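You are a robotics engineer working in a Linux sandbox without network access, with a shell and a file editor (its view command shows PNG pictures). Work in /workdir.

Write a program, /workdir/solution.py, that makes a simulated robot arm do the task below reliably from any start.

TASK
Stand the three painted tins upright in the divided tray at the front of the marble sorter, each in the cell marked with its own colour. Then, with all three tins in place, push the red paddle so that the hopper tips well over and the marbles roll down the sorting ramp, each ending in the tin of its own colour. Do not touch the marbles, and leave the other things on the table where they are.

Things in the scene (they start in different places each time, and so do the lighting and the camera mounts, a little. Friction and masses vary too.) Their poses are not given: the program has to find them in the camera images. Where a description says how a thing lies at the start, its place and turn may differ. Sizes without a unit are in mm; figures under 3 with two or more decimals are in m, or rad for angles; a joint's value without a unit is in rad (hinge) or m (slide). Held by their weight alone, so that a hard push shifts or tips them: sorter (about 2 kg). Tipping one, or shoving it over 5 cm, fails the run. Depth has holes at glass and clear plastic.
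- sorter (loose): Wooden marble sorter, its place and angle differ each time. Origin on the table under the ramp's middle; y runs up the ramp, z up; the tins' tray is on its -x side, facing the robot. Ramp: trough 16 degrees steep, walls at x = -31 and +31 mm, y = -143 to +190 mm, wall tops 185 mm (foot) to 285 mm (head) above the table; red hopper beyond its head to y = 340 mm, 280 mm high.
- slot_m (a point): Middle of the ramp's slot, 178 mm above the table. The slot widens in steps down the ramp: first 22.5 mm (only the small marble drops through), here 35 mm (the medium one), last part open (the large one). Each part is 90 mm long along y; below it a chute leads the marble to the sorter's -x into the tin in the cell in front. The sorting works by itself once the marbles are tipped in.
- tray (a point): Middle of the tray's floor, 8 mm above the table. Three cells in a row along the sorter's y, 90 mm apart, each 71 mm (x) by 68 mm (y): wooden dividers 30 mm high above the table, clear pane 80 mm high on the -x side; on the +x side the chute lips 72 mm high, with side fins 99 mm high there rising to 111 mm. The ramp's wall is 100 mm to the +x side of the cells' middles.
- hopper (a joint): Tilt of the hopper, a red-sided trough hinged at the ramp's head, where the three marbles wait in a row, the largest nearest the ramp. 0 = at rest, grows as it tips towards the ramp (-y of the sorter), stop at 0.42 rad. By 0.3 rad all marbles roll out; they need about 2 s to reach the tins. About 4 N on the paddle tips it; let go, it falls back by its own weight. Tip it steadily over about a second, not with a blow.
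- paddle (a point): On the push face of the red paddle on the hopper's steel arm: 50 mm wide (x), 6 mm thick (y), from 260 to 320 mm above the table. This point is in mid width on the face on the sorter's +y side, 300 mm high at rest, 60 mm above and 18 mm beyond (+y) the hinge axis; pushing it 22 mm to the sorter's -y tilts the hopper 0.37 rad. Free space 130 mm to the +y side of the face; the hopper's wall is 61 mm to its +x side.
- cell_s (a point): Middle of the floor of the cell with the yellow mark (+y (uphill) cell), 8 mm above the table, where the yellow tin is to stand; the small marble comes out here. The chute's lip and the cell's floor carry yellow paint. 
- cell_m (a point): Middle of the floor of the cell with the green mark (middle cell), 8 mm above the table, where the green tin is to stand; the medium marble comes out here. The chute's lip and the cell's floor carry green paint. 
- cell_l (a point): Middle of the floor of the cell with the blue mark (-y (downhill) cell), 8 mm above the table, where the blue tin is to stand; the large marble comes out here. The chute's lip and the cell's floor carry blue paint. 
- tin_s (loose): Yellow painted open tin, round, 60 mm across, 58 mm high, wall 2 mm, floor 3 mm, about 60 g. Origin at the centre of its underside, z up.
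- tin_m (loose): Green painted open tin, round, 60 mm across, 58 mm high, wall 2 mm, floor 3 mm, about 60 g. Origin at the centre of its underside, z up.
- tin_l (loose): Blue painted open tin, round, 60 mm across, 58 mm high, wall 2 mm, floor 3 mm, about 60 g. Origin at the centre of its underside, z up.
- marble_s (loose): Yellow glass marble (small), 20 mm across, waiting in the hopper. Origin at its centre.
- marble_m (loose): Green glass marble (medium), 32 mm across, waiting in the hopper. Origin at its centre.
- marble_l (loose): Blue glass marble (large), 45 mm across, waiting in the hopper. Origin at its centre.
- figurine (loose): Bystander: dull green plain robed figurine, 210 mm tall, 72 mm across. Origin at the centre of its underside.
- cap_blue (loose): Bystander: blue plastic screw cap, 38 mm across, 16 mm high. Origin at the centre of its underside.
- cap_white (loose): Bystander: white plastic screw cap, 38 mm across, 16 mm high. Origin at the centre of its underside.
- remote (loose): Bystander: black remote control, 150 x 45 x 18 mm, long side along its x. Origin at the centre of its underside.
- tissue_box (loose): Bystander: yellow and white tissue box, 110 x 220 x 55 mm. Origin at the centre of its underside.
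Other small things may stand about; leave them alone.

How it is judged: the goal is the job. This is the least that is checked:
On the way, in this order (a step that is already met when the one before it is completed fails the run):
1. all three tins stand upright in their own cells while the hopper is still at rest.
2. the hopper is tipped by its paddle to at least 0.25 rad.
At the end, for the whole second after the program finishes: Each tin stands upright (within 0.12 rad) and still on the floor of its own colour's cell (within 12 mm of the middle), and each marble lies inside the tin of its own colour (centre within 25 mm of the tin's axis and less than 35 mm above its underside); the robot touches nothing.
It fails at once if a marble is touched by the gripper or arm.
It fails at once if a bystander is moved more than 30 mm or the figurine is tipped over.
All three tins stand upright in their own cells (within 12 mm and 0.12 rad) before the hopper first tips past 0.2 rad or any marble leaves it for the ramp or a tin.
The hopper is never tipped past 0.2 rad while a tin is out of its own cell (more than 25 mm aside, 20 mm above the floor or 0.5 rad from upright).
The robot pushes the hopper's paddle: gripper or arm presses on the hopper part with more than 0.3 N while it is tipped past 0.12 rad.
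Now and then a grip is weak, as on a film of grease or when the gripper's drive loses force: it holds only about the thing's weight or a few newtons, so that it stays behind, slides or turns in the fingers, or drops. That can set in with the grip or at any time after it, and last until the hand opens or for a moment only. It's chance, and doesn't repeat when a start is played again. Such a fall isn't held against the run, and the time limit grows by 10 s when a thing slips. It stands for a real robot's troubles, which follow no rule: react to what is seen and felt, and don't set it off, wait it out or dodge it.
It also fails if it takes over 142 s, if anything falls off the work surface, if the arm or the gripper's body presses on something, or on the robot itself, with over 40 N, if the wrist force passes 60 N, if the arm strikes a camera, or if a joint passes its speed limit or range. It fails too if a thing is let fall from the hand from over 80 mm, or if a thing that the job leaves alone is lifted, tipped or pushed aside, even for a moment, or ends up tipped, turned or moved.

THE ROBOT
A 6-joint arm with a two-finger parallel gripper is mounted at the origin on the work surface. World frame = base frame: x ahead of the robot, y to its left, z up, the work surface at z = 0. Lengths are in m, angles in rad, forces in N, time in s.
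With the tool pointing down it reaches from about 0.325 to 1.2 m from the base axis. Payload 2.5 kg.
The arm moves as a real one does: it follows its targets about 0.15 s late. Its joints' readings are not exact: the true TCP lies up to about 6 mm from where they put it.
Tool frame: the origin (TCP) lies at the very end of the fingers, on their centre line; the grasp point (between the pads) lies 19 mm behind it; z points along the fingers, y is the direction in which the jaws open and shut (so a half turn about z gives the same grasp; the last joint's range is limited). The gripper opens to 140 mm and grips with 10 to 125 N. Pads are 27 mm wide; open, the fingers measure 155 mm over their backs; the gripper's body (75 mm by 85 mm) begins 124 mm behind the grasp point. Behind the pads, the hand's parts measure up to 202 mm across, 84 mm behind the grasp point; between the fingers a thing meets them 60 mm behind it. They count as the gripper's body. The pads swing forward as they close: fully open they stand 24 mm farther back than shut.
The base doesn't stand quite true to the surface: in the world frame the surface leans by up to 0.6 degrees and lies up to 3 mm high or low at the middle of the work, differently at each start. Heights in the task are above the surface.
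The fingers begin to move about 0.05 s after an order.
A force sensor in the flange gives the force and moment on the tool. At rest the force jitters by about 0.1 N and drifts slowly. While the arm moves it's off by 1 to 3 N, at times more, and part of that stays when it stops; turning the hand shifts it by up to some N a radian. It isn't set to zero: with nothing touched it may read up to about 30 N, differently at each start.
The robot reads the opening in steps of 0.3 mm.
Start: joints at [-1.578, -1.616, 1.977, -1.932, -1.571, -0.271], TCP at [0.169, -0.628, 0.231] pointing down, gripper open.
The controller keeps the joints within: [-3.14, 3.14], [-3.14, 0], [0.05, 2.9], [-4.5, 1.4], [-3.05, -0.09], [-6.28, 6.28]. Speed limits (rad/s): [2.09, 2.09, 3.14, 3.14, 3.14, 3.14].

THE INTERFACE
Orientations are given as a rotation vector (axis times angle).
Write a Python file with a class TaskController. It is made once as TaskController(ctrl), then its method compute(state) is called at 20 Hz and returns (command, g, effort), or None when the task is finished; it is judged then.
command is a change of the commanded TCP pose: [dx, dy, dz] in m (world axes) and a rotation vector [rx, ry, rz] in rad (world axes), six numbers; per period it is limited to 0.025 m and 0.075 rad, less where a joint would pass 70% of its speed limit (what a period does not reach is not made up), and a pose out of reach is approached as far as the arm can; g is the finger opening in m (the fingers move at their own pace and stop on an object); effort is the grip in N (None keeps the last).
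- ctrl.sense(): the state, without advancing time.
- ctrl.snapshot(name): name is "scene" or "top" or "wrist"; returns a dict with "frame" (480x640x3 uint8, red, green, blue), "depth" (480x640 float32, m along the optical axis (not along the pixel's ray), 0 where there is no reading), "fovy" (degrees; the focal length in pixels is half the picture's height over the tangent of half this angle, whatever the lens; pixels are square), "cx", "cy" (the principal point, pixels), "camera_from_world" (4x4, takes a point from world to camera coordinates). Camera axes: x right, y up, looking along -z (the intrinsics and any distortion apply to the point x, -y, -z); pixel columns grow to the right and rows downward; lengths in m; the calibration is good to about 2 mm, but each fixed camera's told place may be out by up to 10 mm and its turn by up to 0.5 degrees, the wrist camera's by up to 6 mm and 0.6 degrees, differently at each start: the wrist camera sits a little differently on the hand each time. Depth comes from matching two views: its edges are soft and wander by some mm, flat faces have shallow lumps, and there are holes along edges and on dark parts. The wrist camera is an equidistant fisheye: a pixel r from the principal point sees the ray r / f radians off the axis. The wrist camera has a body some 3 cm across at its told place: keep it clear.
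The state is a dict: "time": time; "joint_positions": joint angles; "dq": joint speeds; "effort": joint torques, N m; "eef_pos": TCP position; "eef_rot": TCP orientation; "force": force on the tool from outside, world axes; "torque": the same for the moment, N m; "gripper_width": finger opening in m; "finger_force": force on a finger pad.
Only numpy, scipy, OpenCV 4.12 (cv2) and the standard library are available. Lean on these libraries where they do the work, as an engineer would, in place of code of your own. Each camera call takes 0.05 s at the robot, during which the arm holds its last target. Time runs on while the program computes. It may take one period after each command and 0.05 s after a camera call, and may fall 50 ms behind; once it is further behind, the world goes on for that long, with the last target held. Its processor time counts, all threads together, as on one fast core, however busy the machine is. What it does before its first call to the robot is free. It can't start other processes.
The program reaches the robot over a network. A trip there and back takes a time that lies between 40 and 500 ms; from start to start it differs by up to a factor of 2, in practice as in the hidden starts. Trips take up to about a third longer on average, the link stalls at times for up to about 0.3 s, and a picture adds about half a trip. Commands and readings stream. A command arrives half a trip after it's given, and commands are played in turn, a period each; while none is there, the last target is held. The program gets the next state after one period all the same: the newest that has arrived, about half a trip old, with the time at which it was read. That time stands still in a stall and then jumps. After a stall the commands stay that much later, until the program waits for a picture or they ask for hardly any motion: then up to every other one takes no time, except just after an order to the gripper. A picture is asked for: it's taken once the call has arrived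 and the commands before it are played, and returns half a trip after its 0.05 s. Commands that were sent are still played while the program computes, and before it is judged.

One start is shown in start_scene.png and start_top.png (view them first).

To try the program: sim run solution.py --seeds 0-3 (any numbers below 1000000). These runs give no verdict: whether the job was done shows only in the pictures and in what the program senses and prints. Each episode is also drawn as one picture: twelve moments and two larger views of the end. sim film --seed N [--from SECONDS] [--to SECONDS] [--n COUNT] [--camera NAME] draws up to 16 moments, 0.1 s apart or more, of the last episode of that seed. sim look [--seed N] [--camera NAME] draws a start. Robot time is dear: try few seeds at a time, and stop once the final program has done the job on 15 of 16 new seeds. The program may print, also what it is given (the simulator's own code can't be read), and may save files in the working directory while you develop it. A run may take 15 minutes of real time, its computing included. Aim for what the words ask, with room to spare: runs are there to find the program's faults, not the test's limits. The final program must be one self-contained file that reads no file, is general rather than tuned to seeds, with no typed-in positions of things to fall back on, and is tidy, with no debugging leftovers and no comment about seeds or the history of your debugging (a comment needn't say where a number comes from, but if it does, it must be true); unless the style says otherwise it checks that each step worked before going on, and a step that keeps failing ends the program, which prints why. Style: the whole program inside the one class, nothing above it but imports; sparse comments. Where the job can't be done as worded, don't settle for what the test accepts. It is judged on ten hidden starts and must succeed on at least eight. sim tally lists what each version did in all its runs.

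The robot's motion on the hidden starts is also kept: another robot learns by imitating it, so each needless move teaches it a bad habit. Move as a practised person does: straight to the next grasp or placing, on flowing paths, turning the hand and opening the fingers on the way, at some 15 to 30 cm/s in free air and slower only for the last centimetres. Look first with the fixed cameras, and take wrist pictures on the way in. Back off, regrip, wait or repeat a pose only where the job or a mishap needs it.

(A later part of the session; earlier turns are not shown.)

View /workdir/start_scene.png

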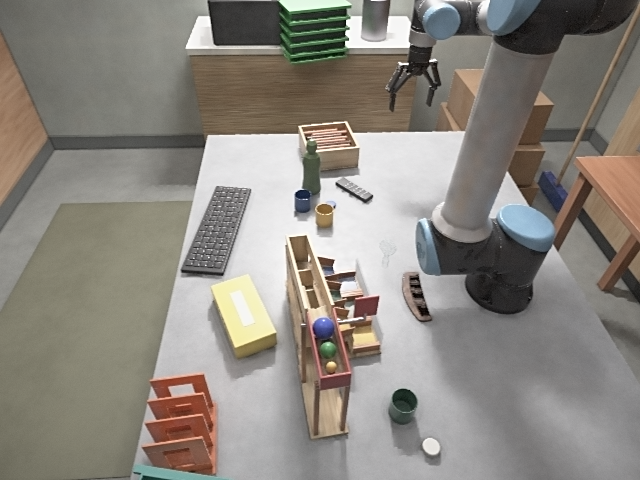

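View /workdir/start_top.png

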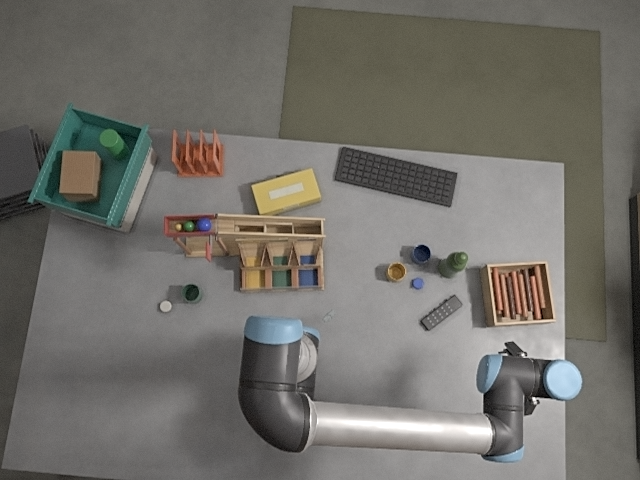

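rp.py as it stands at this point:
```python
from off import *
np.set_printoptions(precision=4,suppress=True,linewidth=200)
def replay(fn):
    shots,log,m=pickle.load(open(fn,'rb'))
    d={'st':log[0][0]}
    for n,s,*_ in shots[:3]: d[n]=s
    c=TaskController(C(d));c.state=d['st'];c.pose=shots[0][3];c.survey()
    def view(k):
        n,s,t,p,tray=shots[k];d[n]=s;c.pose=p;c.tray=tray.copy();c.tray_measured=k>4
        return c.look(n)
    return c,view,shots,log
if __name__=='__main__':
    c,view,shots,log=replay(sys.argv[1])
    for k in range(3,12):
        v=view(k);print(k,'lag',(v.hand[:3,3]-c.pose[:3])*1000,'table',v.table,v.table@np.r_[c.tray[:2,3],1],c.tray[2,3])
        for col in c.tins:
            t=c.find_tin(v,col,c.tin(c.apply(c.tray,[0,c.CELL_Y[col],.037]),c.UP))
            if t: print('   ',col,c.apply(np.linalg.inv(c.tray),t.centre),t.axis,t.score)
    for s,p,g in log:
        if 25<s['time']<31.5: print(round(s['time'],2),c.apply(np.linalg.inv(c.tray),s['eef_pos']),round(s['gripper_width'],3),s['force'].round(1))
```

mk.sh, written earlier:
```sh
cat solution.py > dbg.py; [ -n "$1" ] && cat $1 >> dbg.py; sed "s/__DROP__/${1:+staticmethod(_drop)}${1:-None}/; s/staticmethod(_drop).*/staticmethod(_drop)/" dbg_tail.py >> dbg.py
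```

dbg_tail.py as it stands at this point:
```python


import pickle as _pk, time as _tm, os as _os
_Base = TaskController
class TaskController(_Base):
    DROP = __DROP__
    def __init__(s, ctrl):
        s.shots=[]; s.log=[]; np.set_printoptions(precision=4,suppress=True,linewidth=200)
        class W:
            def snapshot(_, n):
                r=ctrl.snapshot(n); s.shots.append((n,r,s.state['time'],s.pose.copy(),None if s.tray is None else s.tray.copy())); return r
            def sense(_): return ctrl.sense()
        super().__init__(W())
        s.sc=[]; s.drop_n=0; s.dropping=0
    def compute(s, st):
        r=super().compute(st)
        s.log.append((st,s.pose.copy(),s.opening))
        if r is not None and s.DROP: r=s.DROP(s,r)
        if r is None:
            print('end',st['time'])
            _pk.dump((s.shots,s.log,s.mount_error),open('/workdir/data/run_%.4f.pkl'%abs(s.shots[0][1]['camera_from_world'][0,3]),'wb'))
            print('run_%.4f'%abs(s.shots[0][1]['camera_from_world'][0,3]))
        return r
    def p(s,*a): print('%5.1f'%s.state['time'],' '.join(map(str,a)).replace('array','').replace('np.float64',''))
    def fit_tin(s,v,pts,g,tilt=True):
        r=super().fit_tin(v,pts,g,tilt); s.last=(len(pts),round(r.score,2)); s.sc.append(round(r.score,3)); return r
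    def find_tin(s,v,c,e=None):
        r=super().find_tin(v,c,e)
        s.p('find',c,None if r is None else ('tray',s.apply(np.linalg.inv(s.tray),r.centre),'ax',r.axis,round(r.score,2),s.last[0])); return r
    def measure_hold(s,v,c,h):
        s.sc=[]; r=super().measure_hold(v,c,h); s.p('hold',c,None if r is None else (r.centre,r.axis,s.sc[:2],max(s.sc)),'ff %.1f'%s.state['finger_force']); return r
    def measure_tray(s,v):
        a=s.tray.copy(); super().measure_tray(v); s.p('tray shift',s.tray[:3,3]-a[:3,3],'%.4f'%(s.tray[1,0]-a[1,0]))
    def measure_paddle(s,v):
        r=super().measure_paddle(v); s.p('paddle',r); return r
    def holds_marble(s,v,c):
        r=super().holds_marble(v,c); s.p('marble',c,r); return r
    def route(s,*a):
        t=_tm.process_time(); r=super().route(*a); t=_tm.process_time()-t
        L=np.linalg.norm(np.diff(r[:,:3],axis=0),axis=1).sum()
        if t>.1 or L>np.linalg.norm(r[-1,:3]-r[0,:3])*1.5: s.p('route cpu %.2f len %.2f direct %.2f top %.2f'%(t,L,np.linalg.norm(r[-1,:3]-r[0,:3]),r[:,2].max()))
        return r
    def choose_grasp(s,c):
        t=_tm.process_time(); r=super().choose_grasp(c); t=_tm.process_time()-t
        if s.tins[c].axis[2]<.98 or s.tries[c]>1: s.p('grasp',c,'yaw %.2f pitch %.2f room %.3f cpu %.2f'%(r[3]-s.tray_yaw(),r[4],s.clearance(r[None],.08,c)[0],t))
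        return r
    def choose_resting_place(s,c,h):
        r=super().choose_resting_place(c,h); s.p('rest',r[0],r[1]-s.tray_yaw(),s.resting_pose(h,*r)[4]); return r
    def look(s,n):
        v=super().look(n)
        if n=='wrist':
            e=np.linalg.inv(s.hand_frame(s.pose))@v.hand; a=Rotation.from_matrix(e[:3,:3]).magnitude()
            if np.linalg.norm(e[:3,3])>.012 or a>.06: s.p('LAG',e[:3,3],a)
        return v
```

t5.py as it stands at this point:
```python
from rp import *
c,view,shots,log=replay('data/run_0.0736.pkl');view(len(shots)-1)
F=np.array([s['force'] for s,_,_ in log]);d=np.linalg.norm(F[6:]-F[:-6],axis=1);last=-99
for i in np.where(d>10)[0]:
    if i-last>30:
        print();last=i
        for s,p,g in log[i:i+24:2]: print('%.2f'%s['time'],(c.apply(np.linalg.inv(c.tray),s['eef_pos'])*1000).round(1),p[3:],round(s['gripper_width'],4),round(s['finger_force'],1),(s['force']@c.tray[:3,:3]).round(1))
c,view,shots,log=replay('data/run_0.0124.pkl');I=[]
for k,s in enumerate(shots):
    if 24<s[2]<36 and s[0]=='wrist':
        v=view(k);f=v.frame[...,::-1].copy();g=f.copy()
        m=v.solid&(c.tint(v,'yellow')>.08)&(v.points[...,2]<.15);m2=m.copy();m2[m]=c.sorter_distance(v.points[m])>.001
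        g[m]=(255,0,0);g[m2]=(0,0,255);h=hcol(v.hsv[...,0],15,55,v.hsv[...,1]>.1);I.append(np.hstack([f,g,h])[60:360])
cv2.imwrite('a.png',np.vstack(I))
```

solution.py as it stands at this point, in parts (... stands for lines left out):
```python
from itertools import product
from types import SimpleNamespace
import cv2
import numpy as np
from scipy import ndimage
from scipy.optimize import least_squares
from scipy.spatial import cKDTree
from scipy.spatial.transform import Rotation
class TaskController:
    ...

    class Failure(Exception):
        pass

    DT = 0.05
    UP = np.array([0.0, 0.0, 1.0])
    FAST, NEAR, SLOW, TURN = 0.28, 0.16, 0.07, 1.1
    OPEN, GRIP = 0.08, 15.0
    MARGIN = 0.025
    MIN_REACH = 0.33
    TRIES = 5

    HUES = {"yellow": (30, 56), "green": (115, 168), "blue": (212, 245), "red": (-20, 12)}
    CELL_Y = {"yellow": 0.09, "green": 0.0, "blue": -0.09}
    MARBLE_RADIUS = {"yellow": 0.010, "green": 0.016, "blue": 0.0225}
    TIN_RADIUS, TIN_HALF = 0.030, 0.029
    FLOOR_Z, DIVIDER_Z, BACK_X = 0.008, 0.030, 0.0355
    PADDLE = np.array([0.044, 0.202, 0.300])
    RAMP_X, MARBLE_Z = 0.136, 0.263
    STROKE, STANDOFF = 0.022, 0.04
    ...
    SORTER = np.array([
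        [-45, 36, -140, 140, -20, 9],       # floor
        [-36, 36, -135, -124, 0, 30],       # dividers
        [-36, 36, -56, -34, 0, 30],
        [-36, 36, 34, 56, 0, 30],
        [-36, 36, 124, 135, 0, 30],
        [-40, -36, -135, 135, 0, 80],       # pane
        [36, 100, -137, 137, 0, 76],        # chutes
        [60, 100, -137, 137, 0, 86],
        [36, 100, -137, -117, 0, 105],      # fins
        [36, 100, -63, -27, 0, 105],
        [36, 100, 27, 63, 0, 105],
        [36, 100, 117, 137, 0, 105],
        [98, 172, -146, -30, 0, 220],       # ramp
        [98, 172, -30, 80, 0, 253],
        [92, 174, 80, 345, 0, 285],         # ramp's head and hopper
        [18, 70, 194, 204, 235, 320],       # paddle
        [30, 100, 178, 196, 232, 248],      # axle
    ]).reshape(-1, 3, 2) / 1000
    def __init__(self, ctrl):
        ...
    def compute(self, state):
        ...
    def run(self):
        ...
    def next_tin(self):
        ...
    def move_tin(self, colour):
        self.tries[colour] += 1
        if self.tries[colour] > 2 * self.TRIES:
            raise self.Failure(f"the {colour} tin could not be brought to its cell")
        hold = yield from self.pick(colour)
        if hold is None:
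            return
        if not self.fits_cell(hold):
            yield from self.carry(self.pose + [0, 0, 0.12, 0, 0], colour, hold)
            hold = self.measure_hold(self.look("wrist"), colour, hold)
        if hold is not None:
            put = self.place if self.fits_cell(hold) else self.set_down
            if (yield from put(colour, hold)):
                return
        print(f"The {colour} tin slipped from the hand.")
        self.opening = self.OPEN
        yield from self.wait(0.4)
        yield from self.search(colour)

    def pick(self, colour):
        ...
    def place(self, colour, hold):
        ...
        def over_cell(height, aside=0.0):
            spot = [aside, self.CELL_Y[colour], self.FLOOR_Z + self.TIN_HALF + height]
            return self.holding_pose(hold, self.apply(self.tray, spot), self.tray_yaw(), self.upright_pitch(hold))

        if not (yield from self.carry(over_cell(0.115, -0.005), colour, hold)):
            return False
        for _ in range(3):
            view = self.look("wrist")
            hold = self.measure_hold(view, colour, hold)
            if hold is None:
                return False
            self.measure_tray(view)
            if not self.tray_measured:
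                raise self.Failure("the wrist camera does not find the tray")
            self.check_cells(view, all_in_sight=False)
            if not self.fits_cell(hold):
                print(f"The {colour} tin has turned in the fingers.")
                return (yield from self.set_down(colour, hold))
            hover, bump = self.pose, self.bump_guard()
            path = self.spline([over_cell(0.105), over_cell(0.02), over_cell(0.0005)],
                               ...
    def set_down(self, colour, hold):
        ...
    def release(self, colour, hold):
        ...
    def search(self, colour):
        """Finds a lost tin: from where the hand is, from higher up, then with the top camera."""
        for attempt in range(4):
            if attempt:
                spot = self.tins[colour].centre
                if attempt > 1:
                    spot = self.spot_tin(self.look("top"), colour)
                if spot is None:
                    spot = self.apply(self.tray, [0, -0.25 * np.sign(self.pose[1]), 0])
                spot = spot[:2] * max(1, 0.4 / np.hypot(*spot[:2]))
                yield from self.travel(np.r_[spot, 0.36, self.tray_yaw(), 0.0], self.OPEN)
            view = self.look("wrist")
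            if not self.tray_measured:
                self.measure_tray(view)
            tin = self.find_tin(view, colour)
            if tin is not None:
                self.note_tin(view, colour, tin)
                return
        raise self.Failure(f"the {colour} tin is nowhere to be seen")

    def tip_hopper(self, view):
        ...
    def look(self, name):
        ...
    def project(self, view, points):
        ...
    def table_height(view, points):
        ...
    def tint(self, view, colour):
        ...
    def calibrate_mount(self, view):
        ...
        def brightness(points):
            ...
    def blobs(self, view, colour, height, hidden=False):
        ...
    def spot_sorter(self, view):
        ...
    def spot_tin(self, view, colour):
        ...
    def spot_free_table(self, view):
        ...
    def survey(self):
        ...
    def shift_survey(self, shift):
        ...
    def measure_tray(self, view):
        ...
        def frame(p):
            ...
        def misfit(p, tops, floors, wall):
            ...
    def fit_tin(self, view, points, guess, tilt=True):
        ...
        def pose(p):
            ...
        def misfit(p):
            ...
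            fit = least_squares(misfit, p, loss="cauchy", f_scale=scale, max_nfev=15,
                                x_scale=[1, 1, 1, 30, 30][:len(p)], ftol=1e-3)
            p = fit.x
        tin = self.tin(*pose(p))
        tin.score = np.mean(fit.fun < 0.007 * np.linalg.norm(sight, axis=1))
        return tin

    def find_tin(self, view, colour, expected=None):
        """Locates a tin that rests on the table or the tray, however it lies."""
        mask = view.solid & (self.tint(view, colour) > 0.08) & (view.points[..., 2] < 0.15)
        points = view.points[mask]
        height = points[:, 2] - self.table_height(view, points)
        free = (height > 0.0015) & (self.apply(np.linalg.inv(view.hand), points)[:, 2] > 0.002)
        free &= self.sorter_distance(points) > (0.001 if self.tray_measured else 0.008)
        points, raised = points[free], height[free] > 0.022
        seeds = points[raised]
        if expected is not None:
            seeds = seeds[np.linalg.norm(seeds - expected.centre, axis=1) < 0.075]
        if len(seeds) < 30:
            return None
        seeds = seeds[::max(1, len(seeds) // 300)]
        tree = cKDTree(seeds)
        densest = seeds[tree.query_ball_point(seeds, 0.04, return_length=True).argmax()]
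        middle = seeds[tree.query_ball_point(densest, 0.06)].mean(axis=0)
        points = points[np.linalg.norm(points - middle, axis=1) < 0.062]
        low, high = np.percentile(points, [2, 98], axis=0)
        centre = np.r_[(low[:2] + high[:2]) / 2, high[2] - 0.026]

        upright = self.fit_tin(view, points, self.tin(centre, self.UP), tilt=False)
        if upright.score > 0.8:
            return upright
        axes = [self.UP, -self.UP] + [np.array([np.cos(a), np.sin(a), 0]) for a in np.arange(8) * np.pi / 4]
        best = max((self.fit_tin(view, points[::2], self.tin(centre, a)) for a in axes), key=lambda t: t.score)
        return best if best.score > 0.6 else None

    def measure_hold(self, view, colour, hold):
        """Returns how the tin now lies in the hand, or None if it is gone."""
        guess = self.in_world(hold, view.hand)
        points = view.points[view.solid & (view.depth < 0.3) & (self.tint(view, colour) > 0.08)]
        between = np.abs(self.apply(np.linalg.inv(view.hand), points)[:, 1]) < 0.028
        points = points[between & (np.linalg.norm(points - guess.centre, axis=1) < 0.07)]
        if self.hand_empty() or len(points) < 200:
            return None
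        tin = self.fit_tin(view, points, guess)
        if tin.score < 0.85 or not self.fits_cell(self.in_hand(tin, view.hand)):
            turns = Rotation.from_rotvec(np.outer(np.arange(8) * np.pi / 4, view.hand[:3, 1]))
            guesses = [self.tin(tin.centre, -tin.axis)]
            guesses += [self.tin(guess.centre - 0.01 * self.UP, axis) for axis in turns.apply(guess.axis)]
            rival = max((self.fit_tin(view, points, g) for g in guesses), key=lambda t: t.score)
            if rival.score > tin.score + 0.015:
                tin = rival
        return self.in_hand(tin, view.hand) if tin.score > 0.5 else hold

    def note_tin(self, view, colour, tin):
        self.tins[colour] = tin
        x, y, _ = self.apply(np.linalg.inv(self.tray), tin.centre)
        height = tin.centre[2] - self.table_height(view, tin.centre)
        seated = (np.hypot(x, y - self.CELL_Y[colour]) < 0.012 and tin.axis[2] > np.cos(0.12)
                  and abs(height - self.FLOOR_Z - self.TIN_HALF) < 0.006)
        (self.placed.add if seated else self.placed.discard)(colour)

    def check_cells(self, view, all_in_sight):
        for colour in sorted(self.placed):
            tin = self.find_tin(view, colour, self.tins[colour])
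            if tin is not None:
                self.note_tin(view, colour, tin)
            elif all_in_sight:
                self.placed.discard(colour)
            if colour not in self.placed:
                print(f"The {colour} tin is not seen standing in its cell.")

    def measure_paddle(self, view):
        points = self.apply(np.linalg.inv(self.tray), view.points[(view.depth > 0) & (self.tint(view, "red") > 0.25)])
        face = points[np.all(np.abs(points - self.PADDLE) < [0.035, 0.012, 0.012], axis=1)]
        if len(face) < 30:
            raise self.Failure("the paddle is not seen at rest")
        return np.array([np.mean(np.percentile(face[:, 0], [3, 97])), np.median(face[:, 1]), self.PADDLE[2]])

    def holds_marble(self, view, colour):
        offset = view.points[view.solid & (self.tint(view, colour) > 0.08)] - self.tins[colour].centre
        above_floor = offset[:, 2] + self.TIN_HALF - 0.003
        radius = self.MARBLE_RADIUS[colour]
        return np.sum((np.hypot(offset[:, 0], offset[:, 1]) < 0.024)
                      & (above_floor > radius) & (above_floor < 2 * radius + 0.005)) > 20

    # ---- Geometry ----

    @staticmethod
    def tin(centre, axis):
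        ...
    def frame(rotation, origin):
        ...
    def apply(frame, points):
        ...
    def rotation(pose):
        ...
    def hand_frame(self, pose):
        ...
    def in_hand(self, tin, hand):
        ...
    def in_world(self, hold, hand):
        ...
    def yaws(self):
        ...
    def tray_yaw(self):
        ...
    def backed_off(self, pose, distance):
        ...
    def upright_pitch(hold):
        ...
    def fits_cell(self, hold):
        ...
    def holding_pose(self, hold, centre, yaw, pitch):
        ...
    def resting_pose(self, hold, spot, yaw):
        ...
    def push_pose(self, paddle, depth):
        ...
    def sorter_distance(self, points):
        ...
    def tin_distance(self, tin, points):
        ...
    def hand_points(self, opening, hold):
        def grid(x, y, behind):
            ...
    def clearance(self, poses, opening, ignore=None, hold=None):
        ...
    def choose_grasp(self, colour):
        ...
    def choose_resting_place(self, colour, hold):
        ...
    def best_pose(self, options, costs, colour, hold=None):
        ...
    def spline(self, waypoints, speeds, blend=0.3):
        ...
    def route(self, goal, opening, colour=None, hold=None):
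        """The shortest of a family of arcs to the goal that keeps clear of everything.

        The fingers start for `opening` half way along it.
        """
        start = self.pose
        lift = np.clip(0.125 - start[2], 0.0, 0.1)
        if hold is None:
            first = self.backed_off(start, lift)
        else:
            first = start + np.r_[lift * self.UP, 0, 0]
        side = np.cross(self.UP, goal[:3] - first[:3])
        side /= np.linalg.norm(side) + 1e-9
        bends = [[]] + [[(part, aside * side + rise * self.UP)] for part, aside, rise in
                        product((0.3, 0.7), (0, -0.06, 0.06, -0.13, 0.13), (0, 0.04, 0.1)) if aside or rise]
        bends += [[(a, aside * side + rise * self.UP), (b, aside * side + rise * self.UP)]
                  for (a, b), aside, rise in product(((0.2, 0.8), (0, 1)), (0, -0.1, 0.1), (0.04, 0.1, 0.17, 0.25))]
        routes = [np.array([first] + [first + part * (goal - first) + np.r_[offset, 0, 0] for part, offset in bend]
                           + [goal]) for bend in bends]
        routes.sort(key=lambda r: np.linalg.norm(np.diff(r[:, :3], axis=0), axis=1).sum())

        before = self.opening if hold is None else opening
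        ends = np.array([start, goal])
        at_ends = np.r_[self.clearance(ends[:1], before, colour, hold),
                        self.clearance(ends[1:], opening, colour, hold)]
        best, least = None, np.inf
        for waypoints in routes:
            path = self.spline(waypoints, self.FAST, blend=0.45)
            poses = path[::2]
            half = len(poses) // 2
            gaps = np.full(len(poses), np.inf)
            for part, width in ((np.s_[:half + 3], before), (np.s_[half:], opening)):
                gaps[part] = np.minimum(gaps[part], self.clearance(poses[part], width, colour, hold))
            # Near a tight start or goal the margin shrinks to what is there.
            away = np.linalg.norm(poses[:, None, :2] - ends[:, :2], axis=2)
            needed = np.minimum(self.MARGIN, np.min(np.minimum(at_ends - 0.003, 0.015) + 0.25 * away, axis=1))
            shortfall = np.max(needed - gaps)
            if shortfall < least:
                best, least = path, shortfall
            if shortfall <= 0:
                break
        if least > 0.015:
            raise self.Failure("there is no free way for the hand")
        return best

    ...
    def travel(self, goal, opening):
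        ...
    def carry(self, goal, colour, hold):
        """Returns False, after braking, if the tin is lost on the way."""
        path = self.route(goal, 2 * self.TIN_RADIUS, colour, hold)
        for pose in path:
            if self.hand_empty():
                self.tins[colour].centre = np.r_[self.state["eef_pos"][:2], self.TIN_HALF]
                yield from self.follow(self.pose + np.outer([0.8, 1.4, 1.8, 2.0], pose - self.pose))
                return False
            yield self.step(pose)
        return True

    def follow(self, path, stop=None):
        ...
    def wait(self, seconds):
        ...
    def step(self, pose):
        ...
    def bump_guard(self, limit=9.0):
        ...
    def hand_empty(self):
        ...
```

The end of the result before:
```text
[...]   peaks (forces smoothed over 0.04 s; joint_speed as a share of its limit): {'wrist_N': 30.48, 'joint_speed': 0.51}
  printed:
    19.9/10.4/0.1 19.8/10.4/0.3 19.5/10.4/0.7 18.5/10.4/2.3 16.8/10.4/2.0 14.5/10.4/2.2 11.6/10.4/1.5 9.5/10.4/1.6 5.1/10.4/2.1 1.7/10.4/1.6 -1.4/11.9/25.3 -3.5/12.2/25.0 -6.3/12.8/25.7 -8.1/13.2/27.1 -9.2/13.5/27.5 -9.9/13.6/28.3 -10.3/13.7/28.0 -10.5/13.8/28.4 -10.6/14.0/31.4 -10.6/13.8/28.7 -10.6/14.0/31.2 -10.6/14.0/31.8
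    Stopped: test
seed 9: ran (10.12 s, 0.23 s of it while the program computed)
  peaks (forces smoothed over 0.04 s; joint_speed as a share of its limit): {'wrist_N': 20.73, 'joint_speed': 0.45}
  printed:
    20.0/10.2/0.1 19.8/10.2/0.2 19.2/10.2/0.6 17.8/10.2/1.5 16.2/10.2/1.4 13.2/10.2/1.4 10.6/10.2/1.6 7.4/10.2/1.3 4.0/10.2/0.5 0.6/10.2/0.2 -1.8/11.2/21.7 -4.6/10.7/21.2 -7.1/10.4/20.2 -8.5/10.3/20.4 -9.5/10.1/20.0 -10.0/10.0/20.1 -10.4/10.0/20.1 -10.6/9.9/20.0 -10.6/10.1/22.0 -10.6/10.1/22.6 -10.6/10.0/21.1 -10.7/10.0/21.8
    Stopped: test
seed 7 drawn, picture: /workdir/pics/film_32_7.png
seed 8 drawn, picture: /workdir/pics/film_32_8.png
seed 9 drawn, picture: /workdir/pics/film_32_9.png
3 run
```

```bash
cd /workdir; python3 - <<'E'
s=open('solution.py').read()
def rep(a,b):
    global s
    assert s.count(a)==1,a
    s=s.replace(a,b)
def sub(a,b,new):
    global s
    i=s.index(a);j=s.index(b,i);s=s[:i]+new+s[j:]
rep("    OPEN, GRIP = 0.08, 15.0\n","    OPEN = 0.08\n    GRIP = 10.0  # light, so that a tin that meets something slides in the fingers\n")
rep("over_cell(0.0005)","over_cell(0.001)")
rep('''                self.tins[colour].centre = np.r_[self.state["eef_pos"][:2], self.TIN_HALF]
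''','')
rep('''                spot = self.tins[colour].centre
                if attempt > 1:
                    spot = self.spot_tin(self.look("top"), colour)
''','''                spot = self.pose if attempt == 1 else self.spot_tin(self.look("top"), colour)
''')
rep('''        """Finds a lost tin: from where the hand is, from higher up, then with the top camera."""
''','''        """Finds a lost tin: from where the hand is, from higher up, then with the top camera."""
''')
sub("    def find_tin(","    def note_tin",'''    def find_tin(self, view, colour, expected=None):
        """Locates a tin that rests on the table or the tray, however it lies."""
        points = view.points[view.solid & (self.tint(view, colour) > 0.08) & (view.points[..., 2] < 0.15)]
        if expected is not None:
            points = points[np.linalg.norm(points - expected.centre, axis=1) < 0.12]
        height = points[:, 2] - self.table_height(view, points)
        raised = height > 0.022
        off_sorter = np.where(raised, 0.003, 0.001) if self.tray_measured else 0.008
        free = ((height > 0.0015) & (self.sorter_distance(points) > off_sorter)
                & (self.apply(np.linalg.inv(view.hand), points)[:, 2] > 0.002))
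        points, seeds = points[free], points[free & raised][::6]
        if expected is None:
            seeds = seeds[self.clutter.query(seeds, distance_upper_bound=0.03)[0] > 0.02]
        else:
            seeds = seeds[np.linalg.norm(seeds - expected.centre, axis=1) < 0.075]
        for _ in range(4):
            if len(seeds) < 15:
                break
            tree = cKDTree(seeds)
            densest = seeds[tree.query_ball_point(seeds, 0.04, return_length=True).argmax()]
            middle = seeds[tree.query_ball_point(densest, 0.06)].mean(axis=0)
            tin = self.fit_resting_tin(view, points[np.linalg.norm(points - middle, axis=1) < 0.062])
            if tin is not None:
                return tin
            seeds = seeds[np.linalg.norm(seeds - densest, axis=1) > 0.05]
        return None

    def fit_resting_tin(self, view, points):
        if len(points) < 250:
            return None
        low, high = np.percentile(points, [2, 98], axis=0)
        centre = np.r_[(low[:2] + high[:2]) / 2, high[2] - 0.026]
        upright = self.fit_tin(view, points, self.tin(centre, self.UP), tilt=False)
        if upright.score > 0.8 and upright.centre[2] < high[2]:
            return upright
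        axes = [self.UP, -self.UP] + [(np.cos(a), np.sin(a), 0) for a in np.arange(8) * np.pi / 4]
        fits = [self.fit_tin(view, points[::2], self.tin(centre, axis)) for axis in axes]
        return max((t for t in fits if t.score > 0.6 and t.centre[2] < high[2]),
                   key=lambda t: t.score, default=None)

    def measure_hold(self, view, colour, hold):
        """Returns how the tin now lies in the hand, or None if it is gone."""
        if self.hand_empty():
            return None
        guess = self.in_world(hold, view.hand)
        paint_or_glare = (self.tint(view, colour) > 0) | (view.hsv[..., 1] < 0.1)
        points = view.points[view.solid & (view.depth < 0.3) & paint_or_glare]
        local = self.apply(np.linalg.inv(view.hand), points)
        points = points[(np.abs(local[:, 1]) < 0.028) & (local[:, 2] > -0.06)
                        & (np.linalg.norm(local - hold.centre, axis=1) < 0.07)]
        if len(points) < 200:
            return hold
        tin = self.fit_tin(view, points, guess)
        if tin.score < 0.85:
            turns = Rotation.from_rotvec(np.outer(np.arange(8) * np.pi / 4, view.hand[:3, 1]))
            tin = max([tin] + [self.fit_tin(view, points, self.tin(guess.centre - 0.01 * self.UP, axis))
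                               for axis in turns.apply(guess.axis)], key=lambda t: t.score)
        if tin.score < 0.5:
            return hold
        if not self.fits_cell(self.in_hand(tin, view.hand)):
            tin.axis = self.open_end(view, tin)
        return self.in_hand(tin, view.hand)

    def open_end(self, view, tin):
        """The tin's axis, going by whether the camera sees into its nearer end."""
        camera = view.camera[:3, 3]
        nearer = tin.axis * np.sign((camera - tin.centre) @ tin.axis)
        end = tin.centre + self.TIN_HALF * nearer
        distance = np.linalg.norm(camera - end)
        if (camera - end) @ nearer < 0.1 * distance:
            return tin.axis
        u, v = np.round(self.project(view, end)).astype(int)
        seen = np.linalg.norm(view.points[v - 2:v + 3, u - 2:u + 3] - camera, axis=2)
        return -nearer if np.mean(np.abs(seen - distance) < 0.012) > 0.4 else nearer

''')
sub("        if hold is None:\n            first = self.backed_off","        side = np.cross",'''        way_out = self.UP if hold is not None else -self.rotation(start).apply(self.UP)
        first = start + np.r_[lift * way_out, 0, 0]
''')
sub("        ends = np.array([start, goal])","        best, least = None, np.inf",'''        at_ends = np.r_[self.clearance(start[None], before, colour, hold),
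                        self.clearance(goal[None], opening, colour, hold)]
''')
rep("away = np.linalg.norm(poses[:, None, :2] - ends[:, :2], axis=2)","away = np.c_[np.linalg.norm(np.cross(poses[:, :3] - start[:3], way_out), axis=1),\n                         np.linalg.norm(poses[:, :2] - goal[:2], axis=1)]")
open('solution.py','w').write(s)
s=open('dbg_tail.py').read()
rep("_pk.dump((s.shots,s.log","_pk.dump((s.shots[:3]+s.shots[3:][-22:],s.log")
rep("max(s.sc))","max(s.sc+[0]))")
s+='''    def open_end(s,v,t):
        r=super().open_end(v,t); s.p('end: same' if r@t.axis>0 else 'end: flipped'); return r
'''
open('dbg_tail.py','w').write(s)
E
cat > t6.py <<'E'
from rp import *
c,view,shots,log=replay('data/run_0.0124.pkl')
for k,s in enumerate(shots):
    if (24<s[2]<36 or s[2]>56) and s[0]=='wrist':
        v=view(k);t=time.process_time();r=c.find_tin(v,'yellow');print(s[2],r and (c.apply(np.linalg.inv(c.tray),r.centre),r.axis,r.score),time.process_time()-t)
E
python3 t6.py;sh mk.sh drop1.py; sim run dbg.py --seeds 6,8,9,10 | grep -v -e 'tray shift' -e marble\ [ygb] | sed "s/[]()',[]//g"
```

```text
24.6917 (array([-0.0007, -0.0043,  0.0377]), array([0., 0., 1.]), np.float64(0.9028776978417267)) 0.016438279999999805
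28.025 (array([ 0.0003, -0.0009,  0.0404]), array([0., 0., 1.]), np.float64(0.9397163120567376)) 0.01692316000000016
32.45 (array([-0.0005, -0.0071,  0.0391]), array([-0.02  , -0.0812,  0.9965]), np.float64(0.8017456359102244)) 0.10641181
35.1667 (array([ 0.    , -0.0042,  0.0373]), array([0., 0., 1.]), np.float64(0.9477611940298507)) 0.012530230000000087
56.7083 (array([-0.0008,  0.0872,  0.0381]), array([0., 0., 1.]), np.float64(0.808868501529052)) 0.011148539999999985
62.425 (array([-0.0029,  0.087 ,  0.0384]), array([ 0.011 , -0.058 ,  0.9983]), np.float64(0.7851153039832285)) 0.1144575499999998
seed 6: ran 59.15 s 1.02 s of it while the program computed
  peaks forces smoothed over 0.04 s; joint_speed as a share of its limit: {wrist_N: 6.91 joint_speed: 0.55}
  printed:
      4.7 find green tray  0.0339 -0.318   0.0301 ax 0. 0. 1. 1.0 3111
      6.9 DROP green 0.231
    The green tin slipped from the hand.
      8.9 find green tray -0.0359 -0.3074  0.0298 ax -0.5262 -0.8502  0.0182 0.99 1504
     11.3 find yellow tray  0.0242 -0.2051  0.0283 ax 0. 0. 1. 0.99 3750
     15.2 hold yellow -0.0001 -0.0001  0.      0.0002 -0.0122 -0.9999 0.991 0.991 ff 10.2
     19.3 find blue tray -0.1854  0.2951  0.0304 ax 0. 0. 1. 1.0 3519
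     21.9 DROP green 0.111
    The blue tin slipped from the hand.
     23.9 find blue tray -0.0825  0.0727  0.028  ax 0. 0. 1. 1.0 3136
     23.9 grasp blue yaw 0.00 pitch 0.00 room 0.029 cpu 0.04
     25.7 find blue tray -0.0821  0.0719  0.0288 ax 0. 0. 1. 1.0 3500
     29.1 hold blue  0.0002 -0.0003 -0.     -0.0165  0.0051 -0.9999 0.977 0.977 ff 10.7
     29.1 find yellow tray -0.0002  0.091   0.0374 ax 0. 0. 1. 0.96 3131
     30.6 grasp green yaw 1.05 pitch 0.00 room 0.130 cpu 0.16
     33.1 find green tray -0.0378 -0.302   0.0287 ax 0.5046 0.8632 0.0134 0.99 2762
     36.1 end: flipped
     36.1 hold green -0.0002 -0.0002 -0.0121  0.9998 -0.0166  0.0124 0.98 0.98 ff 11.3
     36.1 rest  0.5984 -0.2398  0.     0.0 -1.0
     38.3 end: same
     38.3 hold green  0.001  -0.0004 -0.0119  0.9999 -0.0068  0.0111 0.982 0.982 ff 11.3
     41.2 grasp green yaw 0.00 pitch 0.00 room 0.041 cpu 0.03
     41.2 route cpu 0.01 len 0.15 direct 0.07 top 0.11
     43.5 find green tray  0.1633 -0.2554  0.029  ax 0. 0. 1. 0.99 3433
     47.7 hold green  0.0002 -0.0003 -0.0003 -0.0237  0.0049 -0.9997 0.994 0.994 ff 10.2
     47.7 find blue tray  0.0005 -0.0911  0.037  ax 0. 0. 1. 0.98 2982
     47.7 find yellow tray 0.0008 0.0895 0.0371 ax 0. 0. 1. 0.98 3426
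     49.3 route cpu 0.13 len 0.50 direct 0.36 top 0.30
     52.3 find blue tray  0.0023 -0.0954  0.0401 ax 0. 0. 1. 0.98 1161
     52.3 find green tray  0.0023 -0.004   0.0392 ax 0. 0. 1. 0.95 1118
     52.3 find yellow tray 0.0013 0.0869 0.0389 ax 0. 0. 1. 0.85 1785
     52.3 paddle 0.0447 0.2006 0.3   
    Done: each marble lies in the tin of its colour.
    end 57.0583
    run_0.0733
seed 8: ran 54.16 s 1.12 s of it while the program computed
  peaks forces smoothed over 0.04 s; joint_speed as a share of its limit: {wrist_N: 7.91 joint_speed: 0.51}
  printed:
      4.4 find yellow tray -0.0986 -0.1989  0.0286 ax 0. 0. 1. 0.99 3705
      6.5 DROP yellow 0.235
    The yellow tin slipped from the hand.
      8.4 find yellow tray -0.0846 -0.1158  0.0291 ax 0. 0. 1. 0.95 3210
      8.4 grasp yellow yaw 0.00 pitch 0.00 room 0.031 cpu 0.03
     10.1 find yellow tray -0.0833 -0.1156  0.0294 ax 0. 0. 1. 0.99 3758
     13.6 hold yellow -0.0001  0.0001  0.0002 -0.0178  0.0055 -0.9998 0.986 0.986 ff 10.5
     17.4 find blue tray -0.0527  0.3367  0.0281 ax 0. 0. 1. 0.99 3333
     20.5 DROP blue 0.113
    The blue tin slipped from the hand.
     22.3 find blue tray -0.1654  0.0308  0.0297 ax -0.982   0.1887 -0.0066 0.99 1891
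     22.3 grasp blue yaw 2.87 pitch 0.25 room 0.071 cpu 0.13
     26.4 find blue tray -0.1674  0.0287  0.0293 ax -0.9852  0.1715 -0.0001 0.99 3053
     29.3 end: same
     29.3 hold blue  0.0003  0.0003 -0.0116 -0.9693  0.0081  0.2456 0.99 0.99 ff 11.5
     29.3 rest  0.1426 -0.3566  0.     2.0 1.0
     31.7 end: same
     31.7 hold blue  0.0005 -0.     -0.0094 -0.9813 -0.0118  0.1921 0.994 0.994 ff 11.5
     34.7 grasp blue yaw 0.00 pitch 0.00 room 0.079 cpu 0.02
     34.7 route cpu 0.00 len 0.15 direct 0.07 top 0.11
     38.0 find blue tray -0.3304 -0.3362  0.0286 ax 0. 0. 1. 1.0 2389
     38.0 grasp blue yaw 0.00 pitch 0.00 room 0.123 cpu 0.02
     39.2 find blue tray -0.3308 -0.3357  0.0289 ax 0. 0. 1. 0.99 3100
     43.3 hold blue -0.0002  0.0002  0.0002 -0.0147  0.0039 -0.9999 0.984 0.984 ff 10.2
     43.3 find yellow tray 0.0007 0.091  0.0372 ax 0. 0. 1. 0.94 3143
     47.5 find green tray  0.0638 -0.3596  0.031  ax 0. 0. 1. 1.0 3500
     50.4 DROP green 0.056
     51.5 hold green None ff 0.0
    The green tin slipped from the hand.
     52.4 find green tray -0.0014  0.0034  0.0365 ax  0.0219 -0.9997  0.0094 1.0 1798
    Stopped: there is no room for the hand to work on the green tin
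    end 51.9083
    run_0.0367
seed 9: ran 70.91 s 1.75 s of it while the program computed
  peaks forces smoothed over 0.04 s; joint_speed as a share of its limit: {wrist_N: 30.2 joint_speed: 0.52}
  printed:
      4.5 find blue tray -0.1001 -0.4137  0.0301 ax 0. 0. 1. 0.99 3598
      6.7 DROP blue 0.236
    The blue tin slipped from the hand.
      8.4 find blue tray -0.0629 -0.3312  0.029  ax -0.0902 -0.9958 -0.0158 1.0 1434
     11.0 find yellow tray -0.0571 -0.2647  0.0289 ax 0. 0. 1. 0.97 3565
     15.1 hold yellow -0.001   0.0007  0.0003 -0.0123 -0.0064 -0.9999 0.992 0.992 ff 10.5
     19.0 find green tray -0.1583  0.3387  0.0273 ax 0. 0. 1. 0.99 3709
     21.8 DROP green 0.108
    The green tin slipped from the hand.
     23.6 find green tray -0.1094  0.0219  0.03   ax  0.9355  0.3521 -0.0299 0.99 1968
     23.6 grasp green yaw 0.28 pitch 0.00 room 0.034 cpu 0.14
     25.2 find green tray -0.1087  0.028   0.028  ax  0.9361  0.3511 -0.0189 0.99 2693
     28.1 end: flipped
     28.1 hold green -0.0009  0.0004 -0.0117  1.      0.0018 -0.0077 0.981 0.981 ff 11.6
     28.1 rest  0.7052 -0.2357 -0.     -0.5 -1.0
     30.9 end: same
     30.9 hold green -0.      0.0004 -0.0116  0.9999  0.0058 -0.0108 0.98 0.98 ff 11.6
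     33.7 grasp green yaw 0.00 pitch 0.00 room 0.056 cpu 0.02
     33.7 route cpu 0.01 len 0.15 direct 0.07 top 0.11
     36.0 find green tray  0.1986 -0.2796  0.0308 ax 0. 0. 1. 0.99 3698
     37.4 route cpu 0.15 len 0.54 direct 0.37 top 0.18
     40.5 hold green -0.0012  0.0004  0.0001 -0.0186  0.0027 -0.9998 0.991 0.991 ff 10.8
     40.5 find yellow tray -0.      0.0894  0.0371 ax 0. 0. 1. 0.97 3253
     42.0 grasp blue yaw 1.40 pitch 0.00 room 0.179 cpu 0.12
     44.6 find blue tray -0.0601 -0.3304  0.0285 ax  0.0957  0.9954 -0.0051 0.98 2736
     47.4 end: flipped
     47.4 hold blue -0.0012  0.0003 -0.0103  0.9999  0.0144 -0.0088 0.983 0.983 ff 15.6
     47.4 rest  0.3527 -0.2136  0.     -0.5 -1.0
     50.3 end: same
     50.3 hold blue  0.0042  0.0004 -0.0104  1.     -0.0019 -0.0053 0.979 0.979 ff 15.6
     53.2 grasp blue yaw 0.00 pitch 0.00 room 0.107 cpu 0.02
     53.2 route cpu 0.01 len 0.15 direct 0.08 top 0.11
     55.5 find blue tray -0.1521 -0.2338  0.0269 ax 0. 0. 1. 0.99 3748
     59.1 hold blue -0.0005  0.0005 -0.     -0.0292  0.0028 -0.9996 0.993 0.993 ff 10.6
     59.1 find green tray -0.0004 -0.0002  0.0369 ax 0. 0. 1. 1.0 2598
     59.1 find yellow tray 0.0002 0.0894 0.0373 ax 0. 0. 1. 0.95 3092
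     60.6 route cpu 0.14 len 0.64 direct 0.43 top 0.38
     64.1 find blue tray -0.0008 -0.0929  0.0397 ax 0. 0. 1. 0.97 1293
     64.1 find green tray -0.0026 -0.0033  0.0383 ax 0. 0. 1. 0.99 769
     64.1 find yellow tray -0.0015  0.0878  0.0384 ax 0. 0. 1. 0.81 1918
     64.1 paddle 0.0433 0.1984 0.3   
    Done: each marble lies in the tin of its colour.
    end 68.9167
    run_0.0235
seed 10: ran 49.87 s 0.87 s of it while the program computed
  peaks forces smoothed over 0.04 s; joint_speed as a share of its limit: {wrist_N: 4.11 joint_speed: 0.45}
  printed:
      4.3 find blue tray -0.0873 -0.3764  0.0316 ax 0. 0. 1. 0.99 3320
      6.3 DROP blue 0.235
    The blue tin slipped from the hand.
      8.1 find blue tray -0.0792 -0.316   0.0289 ax 0. 0. 1. 0.99 3125
      8.1 grasp blue yaw 0.00 pitch 0.00 room 0.114 cpu 0.02
      9.8 find blue tray -0.0791 -0.315   0.0275 ax 0. 0. 1. 0.99 3286
     13.5 hold blue -0.0001 -0.0001  0.0028 -0.0135  0.0122 -0.9998 0.992 0.992 ff 16.9
     17.5 find green tray  0.1739 -0.3354  0.0286 ax 0. 0. 1. 0.99 3095
     20.5 DROP green 0.108
    The green tin slipped from the hand.
     22.3 find green tray -0.0042 -0.2069  0.03   ax -0.1315 -0.9913 -0.0101 1.0 1718
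     22.3 grasp green yaw 1.55 pitch 0.00 room 0.051 cpu 0.14
     25.0 find green tray -0.0027 -0.2043  0.0281 ax 0.1352 0.9908 0.0052 1.0 2561
     27.9 end: flipped
     27.9 hold green -0.0008 -0.0001 -0.0117 0.9999 0.0135 0.0105 0.99 0.99 ff 11.4
     27.9 rest  0.4204 -0.2337 -0.     -0.5 -1.0
     30.9 end: same
     30.9 hold green  0.0004  0.     -0.0116  0.9999 -0.0004  0.0114 0.981 0.981 ff 11.4
     33.8 grasp green yaw 0.00 pitch 0.00 room 0.052 cpu 0.03
     33.8 route cpu 0.01 len 0.14 direct 0.07 top 0.11
     36.1 find green tray  0.0112 -0.2626  0.0278 ax 0. 0. 1. 0.99 2781
     39.8 hold green 0.     0.0002 0.0003 -0.0109  0.0014 -0.9999 0.996 0.996 ff 10.7
     39.8 find blue tray  0.0007 -0.0901  0.0371 ax 0. 0. 1. 0.94 2986
     43.9 find yellow tray 0.0107 0.3112 0.0313 ax 0. 0. 1. 0.99 4356
     46.4 DROP yellow 0.055
     47.4 hold yellow None ff 0.0
    The yellow tin slipped from the hand.
     48.3 find yellow tray 0.0798 0.266  0.0357 ax 0. 0. 1. 0.83 1593
    Stopped: there is no room for the hand to work on the yellow tin
    end 47.825
    run_0.0655
seed 6 drawn picture: /workdir/pics/film_36_6.png
seed 8 drawn picture: /workdir/pics/film_36_8.png
seed 9 drawn picture: /workdir/pics/film_36_9.png
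seed 10 drawn picture: /workdir/pics/film_36_10.png
4 run
```

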